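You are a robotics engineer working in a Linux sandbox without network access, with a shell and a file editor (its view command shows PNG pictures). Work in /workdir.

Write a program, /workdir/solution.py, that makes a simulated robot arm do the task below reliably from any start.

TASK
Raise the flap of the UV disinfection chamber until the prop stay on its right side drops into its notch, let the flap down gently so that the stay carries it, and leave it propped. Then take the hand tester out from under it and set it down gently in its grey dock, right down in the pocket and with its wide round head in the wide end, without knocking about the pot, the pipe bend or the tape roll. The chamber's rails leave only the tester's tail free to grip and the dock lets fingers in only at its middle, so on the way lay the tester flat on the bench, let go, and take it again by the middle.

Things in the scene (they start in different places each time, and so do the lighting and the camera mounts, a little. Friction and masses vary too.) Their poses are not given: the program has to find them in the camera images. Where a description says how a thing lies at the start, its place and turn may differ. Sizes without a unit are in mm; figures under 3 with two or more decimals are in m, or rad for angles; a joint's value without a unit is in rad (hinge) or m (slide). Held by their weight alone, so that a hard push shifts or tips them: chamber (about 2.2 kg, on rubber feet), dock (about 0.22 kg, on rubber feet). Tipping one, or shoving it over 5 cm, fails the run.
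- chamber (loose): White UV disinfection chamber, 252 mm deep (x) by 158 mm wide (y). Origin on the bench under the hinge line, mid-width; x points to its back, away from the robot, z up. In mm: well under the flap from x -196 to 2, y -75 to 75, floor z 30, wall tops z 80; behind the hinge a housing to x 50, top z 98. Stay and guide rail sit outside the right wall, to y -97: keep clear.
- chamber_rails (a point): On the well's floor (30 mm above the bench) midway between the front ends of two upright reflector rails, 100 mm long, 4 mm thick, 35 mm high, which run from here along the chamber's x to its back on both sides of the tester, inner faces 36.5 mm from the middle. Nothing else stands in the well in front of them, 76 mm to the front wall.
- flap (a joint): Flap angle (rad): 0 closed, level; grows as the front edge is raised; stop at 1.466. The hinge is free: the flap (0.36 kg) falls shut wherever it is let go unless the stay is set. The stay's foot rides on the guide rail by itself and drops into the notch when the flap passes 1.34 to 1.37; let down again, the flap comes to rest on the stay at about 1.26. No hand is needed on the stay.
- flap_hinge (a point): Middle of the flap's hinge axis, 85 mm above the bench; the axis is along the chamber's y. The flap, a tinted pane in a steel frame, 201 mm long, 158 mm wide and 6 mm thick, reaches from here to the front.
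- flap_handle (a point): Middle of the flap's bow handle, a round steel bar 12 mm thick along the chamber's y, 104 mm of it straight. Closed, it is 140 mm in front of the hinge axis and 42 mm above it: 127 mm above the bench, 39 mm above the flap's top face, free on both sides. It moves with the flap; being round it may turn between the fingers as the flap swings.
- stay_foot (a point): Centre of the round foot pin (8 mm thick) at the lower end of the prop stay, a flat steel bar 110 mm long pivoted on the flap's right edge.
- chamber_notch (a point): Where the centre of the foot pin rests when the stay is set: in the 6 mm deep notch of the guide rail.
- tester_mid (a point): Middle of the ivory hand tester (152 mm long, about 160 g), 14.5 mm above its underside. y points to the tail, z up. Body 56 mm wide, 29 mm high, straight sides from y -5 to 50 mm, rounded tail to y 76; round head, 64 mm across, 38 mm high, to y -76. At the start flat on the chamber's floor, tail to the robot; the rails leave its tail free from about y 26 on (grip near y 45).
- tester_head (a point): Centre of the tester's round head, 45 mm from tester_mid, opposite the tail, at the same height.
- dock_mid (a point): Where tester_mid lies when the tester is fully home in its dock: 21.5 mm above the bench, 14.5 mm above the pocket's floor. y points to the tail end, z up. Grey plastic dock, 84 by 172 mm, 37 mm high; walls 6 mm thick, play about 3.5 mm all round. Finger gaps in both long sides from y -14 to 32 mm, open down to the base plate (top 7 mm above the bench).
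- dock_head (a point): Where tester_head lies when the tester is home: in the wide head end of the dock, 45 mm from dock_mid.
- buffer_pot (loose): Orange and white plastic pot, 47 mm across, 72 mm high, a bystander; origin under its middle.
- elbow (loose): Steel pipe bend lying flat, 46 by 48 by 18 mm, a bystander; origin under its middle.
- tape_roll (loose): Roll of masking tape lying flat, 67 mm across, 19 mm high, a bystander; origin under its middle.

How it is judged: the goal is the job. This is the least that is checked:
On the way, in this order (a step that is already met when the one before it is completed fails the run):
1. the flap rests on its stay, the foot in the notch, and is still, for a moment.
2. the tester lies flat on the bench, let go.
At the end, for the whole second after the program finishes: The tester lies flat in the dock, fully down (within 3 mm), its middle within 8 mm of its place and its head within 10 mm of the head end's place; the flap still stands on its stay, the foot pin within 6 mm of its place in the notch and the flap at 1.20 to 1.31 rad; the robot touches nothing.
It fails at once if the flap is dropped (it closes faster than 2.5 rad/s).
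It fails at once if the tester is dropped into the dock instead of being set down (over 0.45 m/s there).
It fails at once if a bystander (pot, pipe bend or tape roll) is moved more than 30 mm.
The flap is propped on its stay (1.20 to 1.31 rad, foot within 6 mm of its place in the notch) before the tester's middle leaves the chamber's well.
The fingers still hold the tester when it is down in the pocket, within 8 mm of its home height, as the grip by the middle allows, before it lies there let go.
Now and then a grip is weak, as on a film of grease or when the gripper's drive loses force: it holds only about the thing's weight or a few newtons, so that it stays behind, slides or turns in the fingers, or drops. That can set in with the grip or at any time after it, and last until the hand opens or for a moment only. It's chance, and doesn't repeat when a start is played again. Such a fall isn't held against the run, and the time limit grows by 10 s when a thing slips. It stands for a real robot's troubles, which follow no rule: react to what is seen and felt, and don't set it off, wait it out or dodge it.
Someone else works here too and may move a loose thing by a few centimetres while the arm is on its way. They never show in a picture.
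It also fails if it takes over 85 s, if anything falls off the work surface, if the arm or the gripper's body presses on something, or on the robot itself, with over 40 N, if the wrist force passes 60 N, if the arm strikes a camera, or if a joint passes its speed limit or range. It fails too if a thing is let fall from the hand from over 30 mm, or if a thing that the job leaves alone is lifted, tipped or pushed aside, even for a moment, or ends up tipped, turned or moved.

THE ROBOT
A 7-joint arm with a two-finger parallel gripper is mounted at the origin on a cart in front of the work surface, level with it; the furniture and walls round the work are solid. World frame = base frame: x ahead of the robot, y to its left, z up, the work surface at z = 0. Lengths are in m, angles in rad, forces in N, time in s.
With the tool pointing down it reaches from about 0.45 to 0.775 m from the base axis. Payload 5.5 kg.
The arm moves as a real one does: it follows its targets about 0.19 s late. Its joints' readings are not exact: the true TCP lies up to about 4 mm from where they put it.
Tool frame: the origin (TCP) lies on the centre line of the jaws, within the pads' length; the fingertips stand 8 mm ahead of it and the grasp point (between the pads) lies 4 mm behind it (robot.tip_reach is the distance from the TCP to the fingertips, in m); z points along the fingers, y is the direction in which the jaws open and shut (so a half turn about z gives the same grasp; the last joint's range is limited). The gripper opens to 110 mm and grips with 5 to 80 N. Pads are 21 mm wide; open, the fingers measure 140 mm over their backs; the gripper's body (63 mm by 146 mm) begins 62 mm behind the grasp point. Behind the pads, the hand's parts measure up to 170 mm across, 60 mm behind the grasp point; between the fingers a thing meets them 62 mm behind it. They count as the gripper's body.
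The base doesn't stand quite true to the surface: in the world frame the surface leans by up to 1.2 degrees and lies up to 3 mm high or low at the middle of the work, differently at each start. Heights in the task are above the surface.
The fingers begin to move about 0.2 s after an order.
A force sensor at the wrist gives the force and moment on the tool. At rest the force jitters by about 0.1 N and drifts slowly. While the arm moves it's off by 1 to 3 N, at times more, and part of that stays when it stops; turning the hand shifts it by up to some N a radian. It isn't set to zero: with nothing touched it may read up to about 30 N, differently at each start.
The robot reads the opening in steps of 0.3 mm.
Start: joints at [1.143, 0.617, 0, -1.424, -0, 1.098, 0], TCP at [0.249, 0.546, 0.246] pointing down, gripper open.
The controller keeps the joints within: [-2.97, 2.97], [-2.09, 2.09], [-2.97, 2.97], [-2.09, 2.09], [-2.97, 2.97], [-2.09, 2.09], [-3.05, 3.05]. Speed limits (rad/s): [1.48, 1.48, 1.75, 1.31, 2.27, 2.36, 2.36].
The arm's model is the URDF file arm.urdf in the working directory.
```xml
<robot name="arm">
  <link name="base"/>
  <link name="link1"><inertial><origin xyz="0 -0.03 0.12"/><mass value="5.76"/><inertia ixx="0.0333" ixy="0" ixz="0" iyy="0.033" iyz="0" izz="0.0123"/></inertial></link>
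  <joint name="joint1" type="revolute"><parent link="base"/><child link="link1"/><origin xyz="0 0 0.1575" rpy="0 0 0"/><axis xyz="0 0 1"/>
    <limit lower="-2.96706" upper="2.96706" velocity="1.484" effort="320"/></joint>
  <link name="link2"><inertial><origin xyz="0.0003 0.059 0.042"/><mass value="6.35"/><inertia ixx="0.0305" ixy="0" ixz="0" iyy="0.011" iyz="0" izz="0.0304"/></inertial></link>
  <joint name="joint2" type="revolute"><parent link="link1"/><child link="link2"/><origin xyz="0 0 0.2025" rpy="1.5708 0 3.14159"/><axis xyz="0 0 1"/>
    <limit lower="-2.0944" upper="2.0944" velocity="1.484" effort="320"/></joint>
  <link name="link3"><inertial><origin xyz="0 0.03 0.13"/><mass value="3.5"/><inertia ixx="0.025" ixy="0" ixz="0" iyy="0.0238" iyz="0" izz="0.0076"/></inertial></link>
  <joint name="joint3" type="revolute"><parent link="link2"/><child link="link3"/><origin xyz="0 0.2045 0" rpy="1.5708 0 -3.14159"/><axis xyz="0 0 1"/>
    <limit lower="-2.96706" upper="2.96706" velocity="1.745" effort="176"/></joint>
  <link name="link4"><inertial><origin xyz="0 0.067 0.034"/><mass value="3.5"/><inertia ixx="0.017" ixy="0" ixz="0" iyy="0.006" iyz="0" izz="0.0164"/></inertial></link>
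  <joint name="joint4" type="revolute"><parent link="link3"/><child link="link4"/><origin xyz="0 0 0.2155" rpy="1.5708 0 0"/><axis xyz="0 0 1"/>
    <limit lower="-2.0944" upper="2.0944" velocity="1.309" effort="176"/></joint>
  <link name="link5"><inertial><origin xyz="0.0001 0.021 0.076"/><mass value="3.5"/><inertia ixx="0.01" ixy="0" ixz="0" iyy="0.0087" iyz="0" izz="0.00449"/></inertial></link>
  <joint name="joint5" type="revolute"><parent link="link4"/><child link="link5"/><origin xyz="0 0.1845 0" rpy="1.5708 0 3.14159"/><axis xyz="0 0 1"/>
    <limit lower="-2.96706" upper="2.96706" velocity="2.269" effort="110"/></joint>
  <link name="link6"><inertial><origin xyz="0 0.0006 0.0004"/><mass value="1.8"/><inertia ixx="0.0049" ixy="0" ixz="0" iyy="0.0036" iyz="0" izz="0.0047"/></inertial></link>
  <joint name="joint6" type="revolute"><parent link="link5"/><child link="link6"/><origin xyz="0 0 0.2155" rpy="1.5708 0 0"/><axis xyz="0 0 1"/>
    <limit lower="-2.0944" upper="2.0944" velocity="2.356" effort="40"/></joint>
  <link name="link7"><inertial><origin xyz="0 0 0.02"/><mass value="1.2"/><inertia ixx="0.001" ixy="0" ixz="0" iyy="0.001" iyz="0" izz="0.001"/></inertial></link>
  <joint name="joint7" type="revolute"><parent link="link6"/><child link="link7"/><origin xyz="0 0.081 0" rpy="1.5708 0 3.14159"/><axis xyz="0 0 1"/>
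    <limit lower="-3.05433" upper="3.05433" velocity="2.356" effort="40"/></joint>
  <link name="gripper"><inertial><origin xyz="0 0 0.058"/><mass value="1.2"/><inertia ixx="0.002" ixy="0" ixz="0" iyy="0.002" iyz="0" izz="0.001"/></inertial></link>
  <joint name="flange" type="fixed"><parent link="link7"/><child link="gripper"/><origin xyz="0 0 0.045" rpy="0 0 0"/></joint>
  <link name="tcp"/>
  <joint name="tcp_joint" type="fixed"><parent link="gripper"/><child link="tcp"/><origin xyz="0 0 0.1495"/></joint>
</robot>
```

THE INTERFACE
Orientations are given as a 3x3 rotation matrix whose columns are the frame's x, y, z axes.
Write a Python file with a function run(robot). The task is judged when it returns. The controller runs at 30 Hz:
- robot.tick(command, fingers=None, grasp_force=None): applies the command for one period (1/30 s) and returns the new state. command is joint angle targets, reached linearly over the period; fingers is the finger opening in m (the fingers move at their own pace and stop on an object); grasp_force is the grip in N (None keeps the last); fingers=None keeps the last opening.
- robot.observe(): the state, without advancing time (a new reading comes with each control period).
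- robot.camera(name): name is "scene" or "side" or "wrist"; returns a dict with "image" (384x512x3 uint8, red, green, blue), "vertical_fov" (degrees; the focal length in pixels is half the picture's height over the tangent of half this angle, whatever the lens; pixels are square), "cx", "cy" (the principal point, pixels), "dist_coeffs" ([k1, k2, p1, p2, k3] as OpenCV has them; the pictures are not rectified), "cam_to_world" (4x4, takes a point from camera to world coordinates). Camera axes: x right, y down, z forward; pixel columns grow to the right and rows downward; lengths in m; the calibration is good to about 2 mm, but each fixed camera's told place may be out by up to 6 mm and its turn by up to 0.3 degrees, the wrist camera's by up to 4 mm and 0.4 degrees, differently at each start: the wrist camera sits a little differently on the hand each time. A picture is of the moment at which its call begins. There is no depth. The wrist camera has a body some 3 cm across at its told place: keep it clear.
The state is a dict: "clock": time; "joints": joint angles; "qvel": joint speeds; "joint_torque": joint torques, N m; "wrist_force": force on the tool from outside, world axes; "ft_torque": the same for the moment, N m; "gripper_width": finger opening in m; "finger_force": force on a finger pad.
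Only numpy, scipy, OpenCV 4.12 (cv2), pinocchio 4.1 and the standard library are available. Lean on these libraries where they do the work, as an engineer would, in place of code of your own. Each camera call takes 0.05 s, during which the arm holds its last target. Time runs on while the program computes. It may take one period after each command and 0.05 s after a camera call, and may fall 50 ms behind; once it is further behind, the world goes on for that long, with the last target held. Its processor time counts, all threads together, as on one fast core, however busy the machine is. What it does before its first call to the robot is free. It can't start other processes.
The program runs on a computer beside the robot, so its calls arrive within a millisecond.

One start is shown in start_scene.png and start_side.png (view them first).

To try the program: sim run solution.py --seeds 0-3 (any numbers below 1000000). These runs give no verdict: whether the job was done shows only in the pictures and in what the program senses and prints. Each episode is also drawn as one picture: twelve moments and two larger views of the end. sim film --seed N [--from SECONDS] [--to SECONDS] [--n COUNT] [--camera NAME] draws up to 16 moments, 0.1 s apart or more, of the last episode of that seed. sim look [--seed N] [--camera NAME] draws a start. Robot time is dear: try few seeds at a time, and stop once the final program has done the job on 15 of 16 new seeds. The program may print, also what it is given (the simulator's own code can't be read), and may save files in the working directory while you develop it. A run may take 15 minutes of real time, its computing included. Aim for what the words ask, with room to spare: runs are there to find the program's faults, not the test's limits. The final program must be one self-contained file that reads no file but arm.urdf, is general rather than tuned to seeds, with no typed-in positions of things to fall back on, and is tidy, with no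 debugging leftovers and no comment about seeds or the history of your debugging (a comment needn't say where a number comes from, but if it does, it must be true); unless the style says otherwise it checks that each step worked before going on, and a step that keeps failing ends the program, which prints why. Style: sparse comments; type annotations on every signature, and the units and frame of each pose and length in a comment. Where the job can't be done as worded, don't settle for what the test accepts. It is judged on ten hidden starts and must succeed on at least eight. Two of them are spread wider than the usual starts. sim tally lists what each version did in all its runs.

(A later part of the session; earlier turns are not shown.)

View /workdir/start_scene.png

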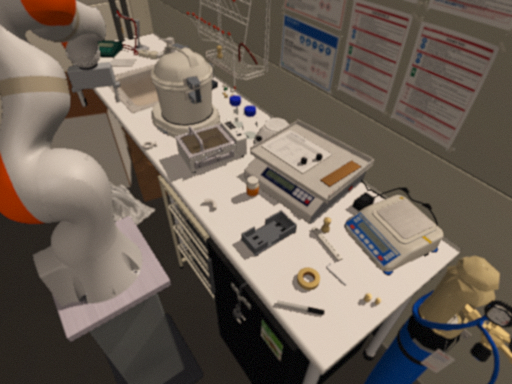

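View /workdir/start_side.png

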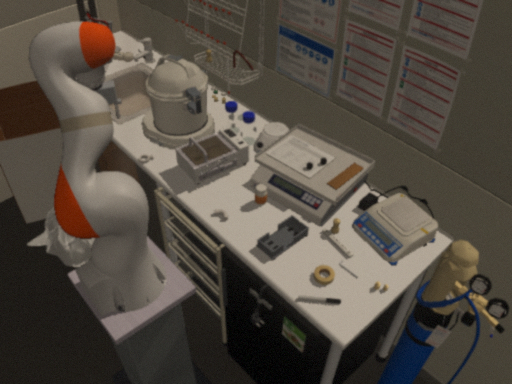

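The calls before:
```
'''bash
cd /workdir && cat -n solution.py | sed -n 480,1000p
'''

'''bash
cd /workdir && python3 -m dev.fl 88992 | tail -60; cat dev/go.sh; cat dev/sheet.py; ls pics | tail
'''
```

```text
   480	def mount_error(shot: dict, hand: Array) -> Array:
   481	    """The wrist camera's true pose in its told frame, from the open finger pads; `hand` is the TCP pose."""
   482	    picture = Picture(shot)
   483	    pads = Marks([apply(inv(picture.pose) @ hand, pad) for pad in PADS], darkness, 0.25)
   484	    pose, share = fit(picture, pads, picture.pose, [0.003] * 3 + [0.004] * 3, (16, 6, 3))
   485	    if share < 0.35:
   486	        raise Failure("the wrist camera does not show the finger pads")
   487	    return inv(pose) @ picture.pose
   488	
   489	
   490	def bench_view(pictures: Sequence[Picture], grid: Grid) -> Array:
   491	    return sum(picture.rectify(grid) for picture in pictures) / len(pictures)
   492	
   493	
   494	def dimness(rgb: Array) -> Array:
   495	    """Darkness above that of the lit bench."""
   496	    values = darkness(rgb)
   497	    return values - np.percentile(values, 20)
   498	
   499	
   500	def within_reach(plane: Array, cell: float) -> Grid:
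   501	    """Grid over the part of a plane in front of the robot that the arm can work on."""
   502	    return Grid(plane @ shift(*apply(inv(plane), np.array([0.56, 0, 0]))[:2]) @ turn(z=-heading(plane)),
   503	                0.27, 0.58, cell)
   504	
   505	
   506	def spot_chamber(pictures: Sequence[Picture]) -> Array:
   507	    """Rough chamber pose from the fixed cameras."""
   508	    grid = within_reach(shift(z=PANE_HEIGHT), 0.005)
   509	    rgb = bench_view(pictures, grid)
   510	    evidence = np.minimum(standout(warmth(rgb), 41, 0.45), standout(darkness(rgb), 41, 0.6))
   511	    pose, score = search(evidence, PANE, grid, range(-36, 37, 4), 0.015)
   512	    if score < 0.15:
   513	        raise Failure("the chamber is not in sight")
   514	    return raised(pose, -PANE_HEIGHT)
   515	
   516	
   517	def spot_dock(pictures: Sequence[Picture], bench: Array) -> Array:
   518	    """Rough dock pose from the fixed cameras, perhaps end for end."""
   519	    grid = within_reach(bench @ shift(z=0.02), 0.005)
   520	    rgb = bench_view(pictures, grid)
   521	    pose, score = search(np.clip((dimness(rgb) - 0.1) / 0.7, 0, 1), DOCK_BODY, grid, range(-90, 90, 6), 0.025)
   522	    if score < 0.3:
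   523	        raise Failure("the dock is not in sight")
   524	    return pose @ shift(z=-0.02)
   525	
   526	
   527	def find_chamber(picture: Picture, guess: Array) -> Array | None:
   528	    """Chamber pose from the pane in a wrist picture, if the flap is shut."""
   529	    grid = Grid(guess @ shift(-0.05, 0, PANE_HEIGHT), 0.23, 0.17, 0.004)
   530	    pose, _ = search(standout(warmth(picture.rectify(grid) + 12), 51, 0.7), PANE, grid, range(-21, 22, 3), 0.012)
   531	    pose, share = fit(picture, PANE, pose @ shift(z=-PANE_HEIGHT), [0.005, 0.005, 0.006, 0.012, 0.012, 0.05],
   532	                      (12, 6, 3), 0.005)
   533	    return pose if share > 0.6 and abs(pose[2, 3]) < 0.02 else None
   534	
   535	
   536	def find_dock(picture: Picture, guess: Array) -> Array | None:
   537	    """Dock pose from the rubber pads on its floor; the brass contacts tell its tail end."""
   538	    grid = Grid(guess @ shift(z=DOCK_FLOOR), 0.15, 0.11, 0.002)
   539	    evidence = standout(darkness(picture.rectify(grid)), 11, 0.5)
   540	    pose = search(evidence, DOCK_PADS, grid, range(-24, 25, 3), 0.004)[0] @ shift(z=-DOCK_FLOOR)
   541	    pads_middle = np.mean(DOCK_PADS.outlines, axis=(0, 1))[0]
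   542	    warm = cv2.blur(warmth(picture.rgb), (3, 3))
   543	    pose = max((pose, pose @ shift(2 * pads_middle) @ turn(z=np.pi)), key=lambda candidate: map_coordinates(
   544	        warm, picture.project(apply(candidate, DOCK_CONTACTS)).T[::-1], order=1).sum())
   545	    pose, share = fit(picture, DOCK_PADS, pose, [0.005, 0.005, 0.006, 0.004, 0.004, 0.05], (6, 4, 3))
   546	    return pose if share > 0.5 else None
   547	
   548	
   549	def blueness(rgb: Array) -> Array:
   550	    """Smoothed, and damped where the picture is nearly black."""
   551	    return cv2.GaussianBlur(-warmth(rgb + 12), (0, 0), 1.0)
   552	
   553	
   554	def blue_spots(picture: Picture) -> list[Array]:
   555	    """World points (m) of things like the tester's blue button, ranged by their size."""
   556	    blue = standout(blueness(picture.rgb), 51, 1.0) > 0.25
   557	    spots = []
   558	    for contour in cv2.findContours(blue.astype(np.uint8), cv2.RETR_EXTERNAL, cv2.CHAIN_APPROX_NONE)[0]:
   559	        area = cv2.contourArea(contour)
   560	        if 25 < area < 2500 and area > 0.8 * cv2.contourArea(cv2.convexHull(contour)):
   561	            rays = picture.rays(contour[:, 0])
   562	            across = np.arccos(np.min(rays @ rays.T)) + 1.2 / picture.focal  # the contour runs inside the edge
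   563	            middle = picture.rays([cv2.fitEllipse(contour)[0]])[0]
   564	            spots.append(picture.pose[:3, 3] + middle * 2 * BUTTON_RADIUS / across)
   565	    return spots
   566	
   567	
   568	ANY_WAY = Rotation.from_euler(
   569	    "ZYX", list(product(range(0, 360, 8), range(-45, 91, 15), (-30, 0, 30))), degrees=True).as_matrix()
   570	IN_JAWS = DOWN[:3, :3] @ Rotation.from_euler(  # in the tool frame
   571	    "ZY", list(product((0, 180), range(-80, 101, 4))), degrees=True).as_matrix()
   572	ON_DISPLAY, ROUND_DISPLAY = (Marks([rectangle(*DISPLAY, *size)], darkness, 0).samples(0.005)[0] - BUTTON
   573	                             for size in ((0.026, 0.011), (0.040, 0.025)))
   574	
   575	
   576	def find_tester(picture: Picture, hand: Array | None = None) -> Array | None:
   577	    """Tester pose, at any slant that shows its button and display; `hand` is the TCP pose if it is held."""
   578	    if hand is None:
   579	        attitudes, doubt, best_share = ANY_WAY, [0.01, 0.01, 0.015, 0.2, 0.3, 0.2], 0.5
   580	    else:  # the hand may hide half of the display
   581	        attitudes, doubt, best_share = hand[:3, :3] @ IN_JAWS, [0.005, 0.002, 0.005, 0.02, 0.2, 0.02], 0.3
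   582	    rgb = cv2.blur(picture.rgb, (3, 3))
   583	    green = np.log((rgb[..., 1] + 16) / (rgb[..., 0] + 16))
   584	    display = np.minimum(standout(darkness(rgb), 71, 0.2), standout(green, 71, 0.07))
   585	    view = inv(picture.pose)
   586	
   587	    def evidence(button: Array, offsets: Array) -> Array:
   588	        """For each attitude, how like the display the points at offsets (m) from the button look."""
   589	        origin = apply(view, button)
   590	        local = offsets @ (view[:3, :3] @ attitudes).transpose(0, 2, 1) + origin
   591	        pixels = picture.project(button[None]) + picture.focal * (local / local[..., 2:] - origin / origin[2])[..., :2]
   592	        return map_coordinates(display, [pixels[..., 1], pixels[..., 0]], order=0).mean(axis=1)
   593	
   594	    guesses = []
   595	    for button in blue_spots(picture):
   596	        if -0.05 < button[2] < 0.17 if hand is None else norm(button - hand[:3, 3]) < 0.08:
   597	            facing = attitudes[:, :, 2] @ (picture.pose[:3, 3] - button) > 0
   598	            scores = (evidence(button, ON_DISPLAY) - evidence(button, ROUND_DISPLAY)) * facing
   599	            scores += 0.1 * attitudes[:, 2, 2]
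   600	            for index in np.argsort(-scores)[:4]:
   601	                guesses.append((scores[index], pin.SE3(attitudes[index], button).homogeneous @ shift(*-BUTTON)))
   602	    best = None
   603	    for score, guess in sorted(guesses, key=lambda item: -item[0])[:6]:
   604	        if score < 0.15 or best_share > 0.8:
   605	            break
   606	        pose, share = fit(picture, TESTER_MARKS, guess, doubt, (8, 5, 3, 3))
   607	        if share > best_share + 0.04:
   608	            best, best_share = pose, share
   609	    return best
   610	
   611	
   612	def button_pixel(picture: Picture, near: Array) -> Array:
   613	    """Middle of the bluest patch in a window round a pixel."""
   614	    blue = blueness(cv2.getRectSubPix(picture.rgb, (65, 65), tuple(map(float, near))))
   615	    level = np.median(blue) + max(0.2, 0.55 * (blue.max() - np.median(blue)))
   616	    _, _, stats, centres = cv2.connectedComponentsWithStats((blue > level).astype(np.uint8))
   617	    stats[0] = 0
   618	    if stats[:, cv2.CC_STAT_AREA].max() < 100:
   619	        raise Slipped("the tester's button is out of sight")
   620	    return near - 32 + centres[np.argmax(stats[:, cv2.CC_STAT_AREA])]
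   621	
   622	
   623	class BenchMap:
   624	    """What stands on the bench, from the fixed cameras."""
   625	
   626	    def __init__(self, bench: Array, first: Sequence[Picture], earlier: Sequence[Picture],
   627	                 latest: Sequence[Picture]) -> None:
   628	        """`first` is from before the arm came over the bench; its shadow moved between the other two."""
   629	        self.grid = within_reach(bench, 0.005)
   630	        start, before, now = (bench_view(pictures, self.grid) for pictures in (first, earlier, latest))
   631	        old, self.doubtful = (np.maximum(standout(darkness(rgb), 7, 1), standout(-darkness(rgb), 7, 1)) > 0.12
   632	                              for rgb in (before, now))
   633	        self.shade = (dimness(start) > 0.2).astype(np.float32)
   634	        self.tall = warmth(now) - np.median(warmth(now)) > 0.45  # the orange pot, and whatever looks like it
   635	        dark = np.minimum(dimness(start), dimness(now)) > 1.1
   636	        labels = cv2.connectedComponents(dark.astype(np.uint8))[1]
   637	        brink = cv2.dilate((dark & np.isin(labels, labels[:, 0])).astype(np.uint8), np.ones((9, 9))) > 0
   638	        self.taken = (old & self.doubtful) | self.tall | dark | brink
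   639	        self.taken[[0, -1]] = self.taken[:, [0, -1]] = True
   640	
   641	    def tall_boxes(self, near: Array) -> Array:
   642	        """World boxes (m) for the tall cells near a pose."""
   643	        cells = self.grid.centres()[self.tall]
   644	        cells = cells[norm(cells[:, :2] - near[:2, 3], axis=1) < 0.15]
   645	        return np.stack([cells - [0.003, 0.003, 0], cells + [0.003, 0.003, POT_HEIGHT]], axis=1)
   646	
   647	    def spots(self, chamber: Array, dock: Array, grip: Array, near: Array, pull: float) -> list[Array]:
   648	        """Tester poses on the bench for a grip, roomiest first; `pull` is room (m) traded per m from `near`."""
   649	        grid = self.grid
   650	        walls = grid.draw(apply(chamber, CHAMBER_OUTLINE)) > 0
   651	        docked = grid.draw(apply(dock, DOCK_BODY.outlines[0])) > 0
   652	        sure, maybe, tall, off_dock = (cv2.distanceTransform((~mask).astype(np.uint8), cv2.DIST_L2, 5) * grid.cell
   653	                                       for mask in (self.taken | walls, self.doubtful, self.tall | walls, docked))
   654	        low = np.minimum.reduce([sure, maybe + 0.015, 0.7 * off_dock])
   655	        centres = grid.centres()
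   656	        ranked = []
   657	        for swivel in np.radians(range(-105, 106, 15)):
   658	            angle = heading(near) + swivel
   659	            if abs(angle) > 2.0:
   660	                continue
   661	            body = stamp([*TESTER_OUTLINES, rectangle(-0.028, 0, 0, 0.065, OPENING + 0.03)], angle, grid.cell)
   662	            hand = stamp([rectangle(-0.033, 0, 0, 0.114, 0.170)], angle, grid.cell)
   663	            room = np.minimum(cv2.erode(low, body), cv2.erode(tall, hand) + 0.005)
   664	            score = (np.minimum(room, 0.04) - 0.05 * cv2.filter2D(self.shade, -1, body / body.sum())
   665	                     - pull * (norm(centres - near[:3, 3], axis=2) + 0.06 * abs(swivel)))
   666	            for held_by in (grip, grip_at(MIDDLE)):
   667	                wrists = norm(centres[..., :2] + (turn(z=angle) @ held_by @ WRIST)[:2, 3], axis=2)
   668	                score[(wrists < 0.42) | (wrists > 0.72) | (room < 0.008)] = -1
   669	            _, peak, _, where = cv2.minMaxLoc(score)
   670	            if peak > -1:
   671	                ranked.append((peak, where, angle))
   672	        return [grid.place(*where) @ turn(z=angle) for _, where, angle in sorted(ranked, reverse=True)]
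   673	
   674	
   675	# ---------------------------------------------------------------- the job
   676	
   677	class FlapSwing:
   678	    """Leads the gripped handle round the hinge, giving way to forces across its path."""
   679	
   680	    def __init__(self, arm: Arm, chamber: Array, lean: float) -> None:
   681	        """`lean` (rad) is how far the hand tips back, off the flap's edge, as the flap comes up."""
   682	        self.arm, self.chamber, self.lean = arm, chamber, lean
   683	        self.angle = 0.0
   684	        self.give = np.zeros(3)  # m, towards the hinge and along it
   685	        self.rest = np.zeros(3)
   686	
   687	    def hand(self, angle: float) -> Array:
   688	        """TCP pose at a flap angle; the turning bar rolls along a pad towards the fingertips."""
   689	        lean = self.lean * min(angle / 1.2, 1)
   690	        depth = 0.008 - HANDLE_RADIUS * (angle - lean)  # m, of the bar behind the TCP
   691	        return self.chamber @ HINGE @ turn(y=angle) @ HANDLE @ turn(y=lean - angle) @ ACROSS @ shift(z=depth)
   692	
   693	    def step(self, angle: float, limit: float) -> float:
   694	        """Go to a flap angle in one period; returns the force on the hand in the opening direction."""
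   695	        axes = (self.chamber @ turn(y=angle + np.arctan2(HANDLE[2, 3], -HANDLE[0, 3])))[:3, :3]
   696	        force = (self.arm.force(2) - self.rest) @ axes
   697	        if self.arm.width < HANDLE_RADIUS:
   698	            self.arm.halt()
   699	            raise Slipped("the handle slipped out of the fingers")
   700	        if norm(force) > limit:
   701	            raise Failure(f"the flap resists at {angle:.2f} rad")
   702	        self.give[:2] = np.clip(self.give[:2] + 0.00017 * PERIOD * (force[:2] + [1, 0]), -0.015, 0.015)
   703	        self.arm.tick(self.arm.ik(shift(*axes @ self.give) @ self.hand(angle), self.arm.target))
   704	        self.angle = angle
   705	        return float(force[2])
   706	
   707	    def swing(self, angle: float, limit: float = 25.0) -> float:
   708	        """Swing smoothly to a flap angle; returns the force in the opening direction there."""
   709	        start = self.angle
   710	        phases = np.linspace(0, np.pi, int((0.5 + 2.4 * abs(angle - start)) / PERIOD))
   711	        for share in np.r_[(1 - np.cos(phases)) / 2, np.ones(6)]:
   712	            force = self.step(start + share * (angle - start), limit)
   713	        return force
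   714	
   715	    def prop(self) -> None:
   716	        """Raise the flap past the notch and let it down until the stay is felt."""
   717	        for top in (1.41, 1.44):
   718	            self.swing(top)
   719	            self.arm.fingers(0, 6, wait=False)
   720	            unloaded = self.swing(1.29)
   721	            while self.angle > 1.19:
   722	                if self.step(self.angle - 0.04 * PERIOD, 25.0) > unloaded + 2.5:
   723	                    self.arm.halt()
< truncated lines 245-262 >
...evel, turned about the pads
   742	        self.button = np.zeros(2)  # pixel of the held tester's button
   743	        self.seated = False  # the fingers last let it go at home in the dock
   744	
   745	    def fixed_pictures(self) -> list[Picture]:
   746	        return [Picture(self.robot.camera(name)) for name in ("scene", "side")]
   747	
   748	    def look(self) -> Picture:
   749	        return Picture(self.robot.camera("wrist"), self.mount)
   750	
   751	    def flat(self, pose: Array, height: float = 0.0) -> Array:
   752	        """The pose laid parallel to the bench at a height (m) above it."""
   753	        return laid_on(self.bench @ shift(z=height), pose)
   754	
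   755	    def height(self, pose: Array) -> float:
   756	        """Height of a pose's origin above the bench, m."""
   757	        return float((inv(self.bench) @ pose)[2, 3])
   758	
   759	    # ------------------------------------------------------------ flap
   760	
   761	    def overhead(self, x: float = -0.12) -> Array:
   762	        """TCP pose over the chamber at its x (m), with the fingertips above the propped flap."""
   763	        return self.chamber @ shift(x, -0.03, HIGH) @ ACROSS
   764	
   765	    def prop_flap(self) -> None:
   766	        arm = self.arm
   767	        arm.move(self.overhead(-0.22), self.overhead(), speed=0.5, settle=0.45)
   768	        shot = self.robot.camera("wrist")
   769	        self.mount = mount_error(shot, arm.pose)
   770	        chamber = find_chamber(Picture(shot, self.mount), self.chamber)
   771	        if chamber is None:
   772	            self.chamber = spot_chamber(self.fixed_pictures())
   773	        else:
   774	            self.chamber = chamber
   775	        for _ in range(4):
   776	            try:
   777	                self.raise_flap()
   778	            except Failure as trouble:
   779	                print(f"flap: {trouble}")
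   780	            arm.fingers(0.028)
   781	            clear = arm.pose @ shift(z=-0.03)
   782	            arm.move(clear, speed=0.1, settle=0)
   783	            arm.fingers(0.11, wait=False)
   784	            arm.move(self.overhead((inv(self.chamber) @ clear)[0, 3] - 0.01), self.overhead(), speed=0.3)
   785	            picture = self.look()
   786	            if find_chamber(picture, self.chamber) is None and find_tester(picture) is not None:
   787	                self.surveys.append(self.fixed_pictures())
   788	                return
   789	        raise Failure("the flap could not be propped")
   790	
   791	    def raise_flap(self) -> None:
   792	        arm = self.arm
   793	        for _ in range(3):
   794	            arm.move(self.chamber @ shift(-0.12, -0.025, 0.195) @ ACROSS, settle=0.45)
   795	            chamber = find_chamber(self.look(), self.chamber)
   796	            if chamber is None:
   797	                raise Failure("the shut flap is not in sight")
   798	            moved, self.chamber, self.bench = gap(chamber, self.chamber), chamber, chamber
   799	            if moved < 0.012:
   800	                break
   801	        for lean in (0.2, 0.15, 0.1, 0.05, 0.0):
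   802	            flap = FlapSwing(arm, self.chamber, lean)
   803	            if arm.reaches(flap.hand(1.44) @ shift(z=-0.01), flap.hand(1.25) @ shift(z=-0.035)):
   804	                break
   805	        else:
   806	            raise Unreachable("the raised handle would be out of reach")
   807	        arm.fingers(0.055, wait=False)
   808	        arm.move(raised(flap.hand(0), 0.035), speed=0.2, settle=0)
   809	        arm.move(flap.hand(0), speed=0.07, limit=12, settle=0.45)
   810	        flap.rest = arm.force()
   811	        seen, share = fit(self.look(), PANE, self.chamber, [0.003] * 3 + [0.002] * 3, (8, 3), 0.005)
   812	        if share < 0.25 or gap(seen, self.chamber) > 0.004:
   813	            raise Failure("the chamber has been moved")
   814	        arm.fingers(0, 15)
   815	        if abs(arm.width - 2 * HANDLE_RADIUS) > 0.003:
   816	            raise Failure("the fingers missed the handle")
   817	        try:
   818	            flap.prop()
   819	        except Slipped:
   820	            raise
   821	        except Failure:
   822	            flap.swing(0 if flap.angle < 1.3 else 1.27, limit=45)
   823	            raise
   824	
   825	    # ------------------------------------------------------------ finding the tester
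   826	
   827	    def in_well(self, pose: Array) -> bool:
   828	        """Whether a pose's origin is in or above the chamber's well."""
   829	        x, y, _ = (inv(self.chamber) @ pose)[:3, 3]
   830	        return -0.2 < x < 0 and abs(y) < 0.079
   831	
   832	    def in_dock(self, pose: Array) -> bool:
   833	        """Whether a pose's origin is in or above the dock."""
   834	        x, y, _ = (inv(self.dock) @ pose)[:3, 3]
   835	        return abs(x) < 0.086 and abs(y) < 0.042
   836	
   837	    def floor(self, pose: Array) -> Array:
   838	        """Pose whose xy plane is the floor under another pose."""
   839	        if self.in_well(pose):
   840	            return self.chamber @ shift(z=WELL_FLOOR)
   841	        return self.dock @ shift(z=DOCK_FLOOR) if self.in_dock(pose) else self.bench
   842	
   843	    def is_home(self, tester: Array) -> bool:
   844	        local = inv(self.dock @ shift(z=DOCK_FLOOR)) @ tester
   845	        return self.dock_measured and norm(local[:3, 3]) < 0.006 and abs(heading(local)) < 0.08 and slant(local) < 0.08
   846	
   847	    def lying(self, picture: Picture, tester: Array, tolerance: float) -> Array | None:
   848	        """The tester's pose refined as lying flat, if it is down and within `tolerance` (rad) of that."""
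   849	        floor, top = self.floor(tester) @ shift(z=DISPLAY[2]), tester @ shift(*DISPLAY)
   850	        if slant(inv(floor) @ top) > tolerance or abs((inv(floor) @ top)[2, 3]) > 0.008:
   851	            return None
   852	        pose, share = fit(picture, TESTER_MARKS, laid_on(floor, top) @ inv(shift(*DISPLAY)),
   853	                          [0.005, 0.005, 0.0007, 0.001, 0.001, 0.1], (8, 4, 3))
   854	        return pose if share > 0.85 * fit(picture, TESTER_MARKS, tester, [1e-4] * 6, (3,))[1] else None
   855	
   856	    def room(self, hand: Array, opening: float = OPENING) -> float:
   857	        """Clearance (m) of the hand at a TCP pose from the bench, the chamber, the dock and the pot."""
   858	        finger = lattice((-0.011, opening / 2, -0.06), (0.011, opening / 2 + 0.015, 0.008))
   859	        points = apply(hand, np.vstack([HAND, finger, finger * [1, -1, 1]]))
   860	        rooms = [apply(inv(self.bench), points)[:, 2].min() + 0.004,
   861	                 clearance(apply(inv(self.chamber), points), CHAMBER_BOXES),
   862	                 clearance(apply(inv(self.dock), points), DOCK_BOXES)]
   863	        if self.map and not self.in_well(hand):
   864	            rooms.append(clearance(points, self.map.tall_boxes(hand)))
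   865	        return min(rooms)
   866	
   867	    def go_to(self, pose: Array) -> None:
   868	        """Take the empty hand to a TCP pose, high up unless the straight way is clear."""
   869	        arm = self.arm
   870	        if arm.reaches(arm.pose, pose) and all(
   871	                self.room(arm.fk(joints)) > 0.002 for joints in arm.knots(arm.target, [pose], 0.03)[1:-1]):
   872	            arm.move(pose, speed=0.25, settle=0.4)
   873	        else:
   874	            arm.move(*(raised(end, HIGH - self.height(end)) for end in (arm.pose, pose)), pose, settle=0.4)
   875	
   876	    def viewpoint(self, tester: Array) -> Array:
   877	        """TCP pose for a close look at the tester."""
   878	        if self.in_well(tester):
   879	            poses = [self.chamber @ shift(-0.165, -0.012, 0.13) @ turn(y=-lean) @ DOWN for lean in WELL_LEANS]
   880	        else:
   881	            poses = [self.flat(tester, height) @ turn(z=flip) @ shift(x) @ DOWN
   882	                     for height, flip, x in product((0.105, 0.16, 0.22), (0, np.pi), (MIDDLE, 0.03))]
   883	        return next((pose for pose in poses if self.room(pose) > 0.008 and self.arm.reaches(pose)),
   884	                    self.lookouts(tester)[0])
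   885	
   886	    def lookouts(self, near: Array) -> list[Array]:
   887	        """TCP poses for a wide look round a pose, clear of the propped flap."""
   888	        x, y, _ = (inv(self.chamber) @ near)[:3, 3]
   889	        return [self.chamber @ shift(min(x, -0.13), min(y, -0.03), HIGH) @ way for way in (DOWN, ACROSS)]
   890	
   891	    def locate_tester(self, guess: Array) -> tuple[Array, bool]:
   892	        """The tester's pose from close by, and whether it lies flat."""
   893	        views = [self.viewpoint(guess), *self.lookouts(guess)]
   894	        for _ in range(5):
   895	            view = views.pop(0)
   896	            self.go_to(view)
   897	            picture = self.look()
   898	            tester = find_tester(picture)
   899	            if tester is not None:
   900	                lying = self.lying(picture, tester, 0.3)
   901	                tester = tester if lying is None else lying
   902	                closer = self.viewpoint(tester)
   903	                if gap(view, closer) < 0.035:
   904	                    return tester, lying is not None
   905	                views.insert(0, closer)
   906	            if not views:
   907	                break
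   908	        raise Failure("the tester is not in sight, or not face up")
   909	
   910	    # ------------------------------------------------------------ holding the tester
   911	
   912	    def choose_grip(self, tester: Array, dock_next: bool) -> tuple[Array, float, bool]:
   913	        """TCP pose in the tester's frame, finger opening (m), and whether it is a grip for the dock."""
   914	        pitch = float(np.arcsin(-(inv(self.bench) @ tester)[2, 0]))  # rad, head down
   915	        options = [(grip_at(MIDDLE, flip=flip), True) for flip in (0, np.pi) if dock_next
   916	                   and (not self.dock_measured or self.arm.reaches(self.dock @ grip_at(MIDDLE, flip=flip)))]
   917	        if self.in_well(tester):
   918	            leans, stations = WELL_LEANS, (TAIL, TAIL - 0.005, -0.027, MIDDLE)
   919	        else:
   920	            leans, stations = (0.0, 0.2), (MIDDLE, -0.027, TAIL)
   921	        options += [(grip_at(x, lean + pitch, roll, flip, z), False) for roll, flip, z, lean, x
   922	                    in product((0, 0.25, -0.25), (0, np.pi), (GRIP_HEIGHT, 0.025), leans, stations)]
   923	        for margin, opening in ((0.003, OPENING), (0.0, NARROW_OPENING)):
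   924	            for grip, for_dock in options:
   925	                hand = tester @ grip
   926	                above = hand @ shift(z=-0.04)
   927	                way = [pose @ grip for pose in self.way_out(tester) if abs(pitch) < 0.1]
   928	                if (self.room(hand, opening) > margin and self.room(above, opening) > margin
   929	                        and self.arm.reaches(above, hand, *way)):
   930	                    return grip, opening, for_dock
   931	        raise Failure("there is no room for the fingers round the tester")
   932	
   933	    def take(self, tester: Array, grip: Array, opening: float) -> None:
   934	        """Close the fingers on the tester at a pose, with the TCP at `grip` in its frame."""
   935	        arm, hand = self.arm, tester @ grip
   936	        arm.fingers(opening, wait=False)
   937	        self.go_to(hand @ shift(z=-0.04))
   938	        seen, share = fit(self.look(), TESTER_MARKS, tester, [0.003, 0.003, 0.003, 0.02, 0.02, 0.03], (10, 4, 3))
   939	        if share < 0.4 or gap(seen, tester) > 0.007:
   940	            raise Failure("the tester is not where it was")
   941	        arm.move(hand, speed=0.05, limit=8)
   942	        arm.fingers(0, FIRM_GRIP)
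   943	        self.note_grip()
   944	
   945	    def holding(self) -> bool:
   946	        return 0.025 < self.arm.width < 0.062
   947	
   948	    def note_grip(self) -> None:
   949	        """Measure how the tester sits in the fingers."""
   950	        picture, hand = self.look(), self.arm.pose
   951	        tester = find_tester(picture, hand) if self.holding() else None
   952	        if tester is None:
   953	            raise Slipped("the tester is not seen in the fingers")
   954	        lying = self.lying(picture, tester, 0.1)
   955	        tester = tester if lying is None else lying
   956	        upright = inv(tester)[:3, :3] @ self.bench[:3, 2]
   957	        self.droop = float(np.arctan2(-upright[0], upright[2]))
   958	        pinch = shift(*(inv(tester) @ hand @ GRASP_POINT)[:3, 3])
   959	        self.grip = pinch @ turn(y=self.droop) @ inv(pinch) @ inv(tester) @ hand
   960	        self.button = button_pixel(picture, picture.project(apply(tester, BUTTON[None]))[0])
   961	
   962	    def track_droop(self) -> None:
   963	        try:
   964	            self.note_grip()
   965	        except Slipped:
   966	            if not self.holding():
   967	                raise
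   968	            self.droop = np.pi / 2  # it hangs so steeply that its face cannot be seen
   969	
   970	    def held(self) -> Array:
   971	        """Pose that the held tester would have if it did not droop."""
   972	        return self.arm.pose @ inv(self.grip)
   973	
   974	    def sag(self, droop: float) -> Array:
   975	        """Displacement (m, tester frame) of its lower end when it turns about the pads by `droop`."""
   976	        lever = TESTER_END * [np.sign(droop), 1, 1] - (self.grip @ GRASP_POINT)[:3, 3]
   977	        return apply(turn(y=droop), lever) - lever
   978	
   979	    def check_hold(self) -> None:
   980	        if not self.holding() or norm(button_pixel(self.look(), self.button) - self.button) > 3:
   981	            raise Slipped("the tester slipped")
   982	
   983	    def carry(self, *poses: Array, speed: float, settle: float = 0.3, watched: bool = True) -> None:
   984	        """Move the held tester through poses, higher by as much as it droops."""
   985	        self.arm.move(*(raised(pose, -self.sag(self.droop)[2]) @ self.grip for pose in poses), speed=speed,
   986	                      limit=12, settle=settle, watch=self.check_hold if watched else None)
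   987	
   988	    def let_go(self) -> None:
   989	        """Open the fingers and draw them off the tester."""
   990	        arm = self.arm
   991	        self.droop = 0.0
   992	        arm.fingers(OPENING if self.room(arm.pose) > 0 else NARROW_OPENING)
   993	        arm.move(arm.pose @ shift(z=-0.045), speed=0.12, settle=0)
   994	
   995	    # ------------------------------------------------------------ moving the tester
   996	
   997	    def way_out(self, tester: Array) -> list[Array]:
   998	        """Tester poses up to carrying height; from the well, on past the flap and round the stay."""
   999	        start = self.flat(tester, self.height(tester) + 0.01)
  1000	        if not self.in_well(tester):
```

```text
[(8.0, 8), (14.5, 12)]
[(2, 2.5), (3, 3.6), (4, 5.5), (5, 15.4), (8, 18.0), (11, 19.1), (12, 21.0), (13, 21.3), (14, 21.5), (15, 21.8), (16, 22.0), (17, 22.3), (18, 22.5), (19, 22.8), (20, 23.1), (21, 23.3), (22, 23.6), (23, 23.8), (24, 24.1), (25, 24.3), (26, 24.6), (27, 24.8), (28, 25.1), (29, 27.4), (30, 29.0), (31, 30.7)]
#!/bin/bash
cd /workdir; cat solution.py dev/rec.py dev/trace.py $2 > dev/traced.py; sim run dev/traced.py --seeds $1
from dev.u import *
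import sys,glob,os
f=sys.argv[1] if sys.argv[1]!='-' else max(glob.glob('data/r_*.pkl'),key=os.path.getmtime)[7:-4]
o,log=pickle.load(open('data/r_%s.pkl'%f,'rb'))
idx=[int(a) for a in sys.argv[2].split(',')] if len(sys.argv)>2 else [i for i,c in enumerate(o) if c['name']=='wrist']
n=4 if len(idx)>6 else 2
im=[]
for i in idx:
    a=big(o[i]['image'],1 if n==4 else 2,.75); cv2.putText(a,'%d t=%.1f'%(i,o[i]['state']['clock']),(5,20),0,.6,(255,0,0),2); im.append(a)
while len(im)%n: im.append(im[0]*0)
save('m.png',np.vstack([np.hstack(im[i:i+n]) for i in range(0,len(im),n)]))
look_3.png
look_4.png
look_5.png
look_6.png
look_7.png
part_0_0.png
part_1_0.png
part_2_0.png
part_3_4.png
part_4_4.png
```

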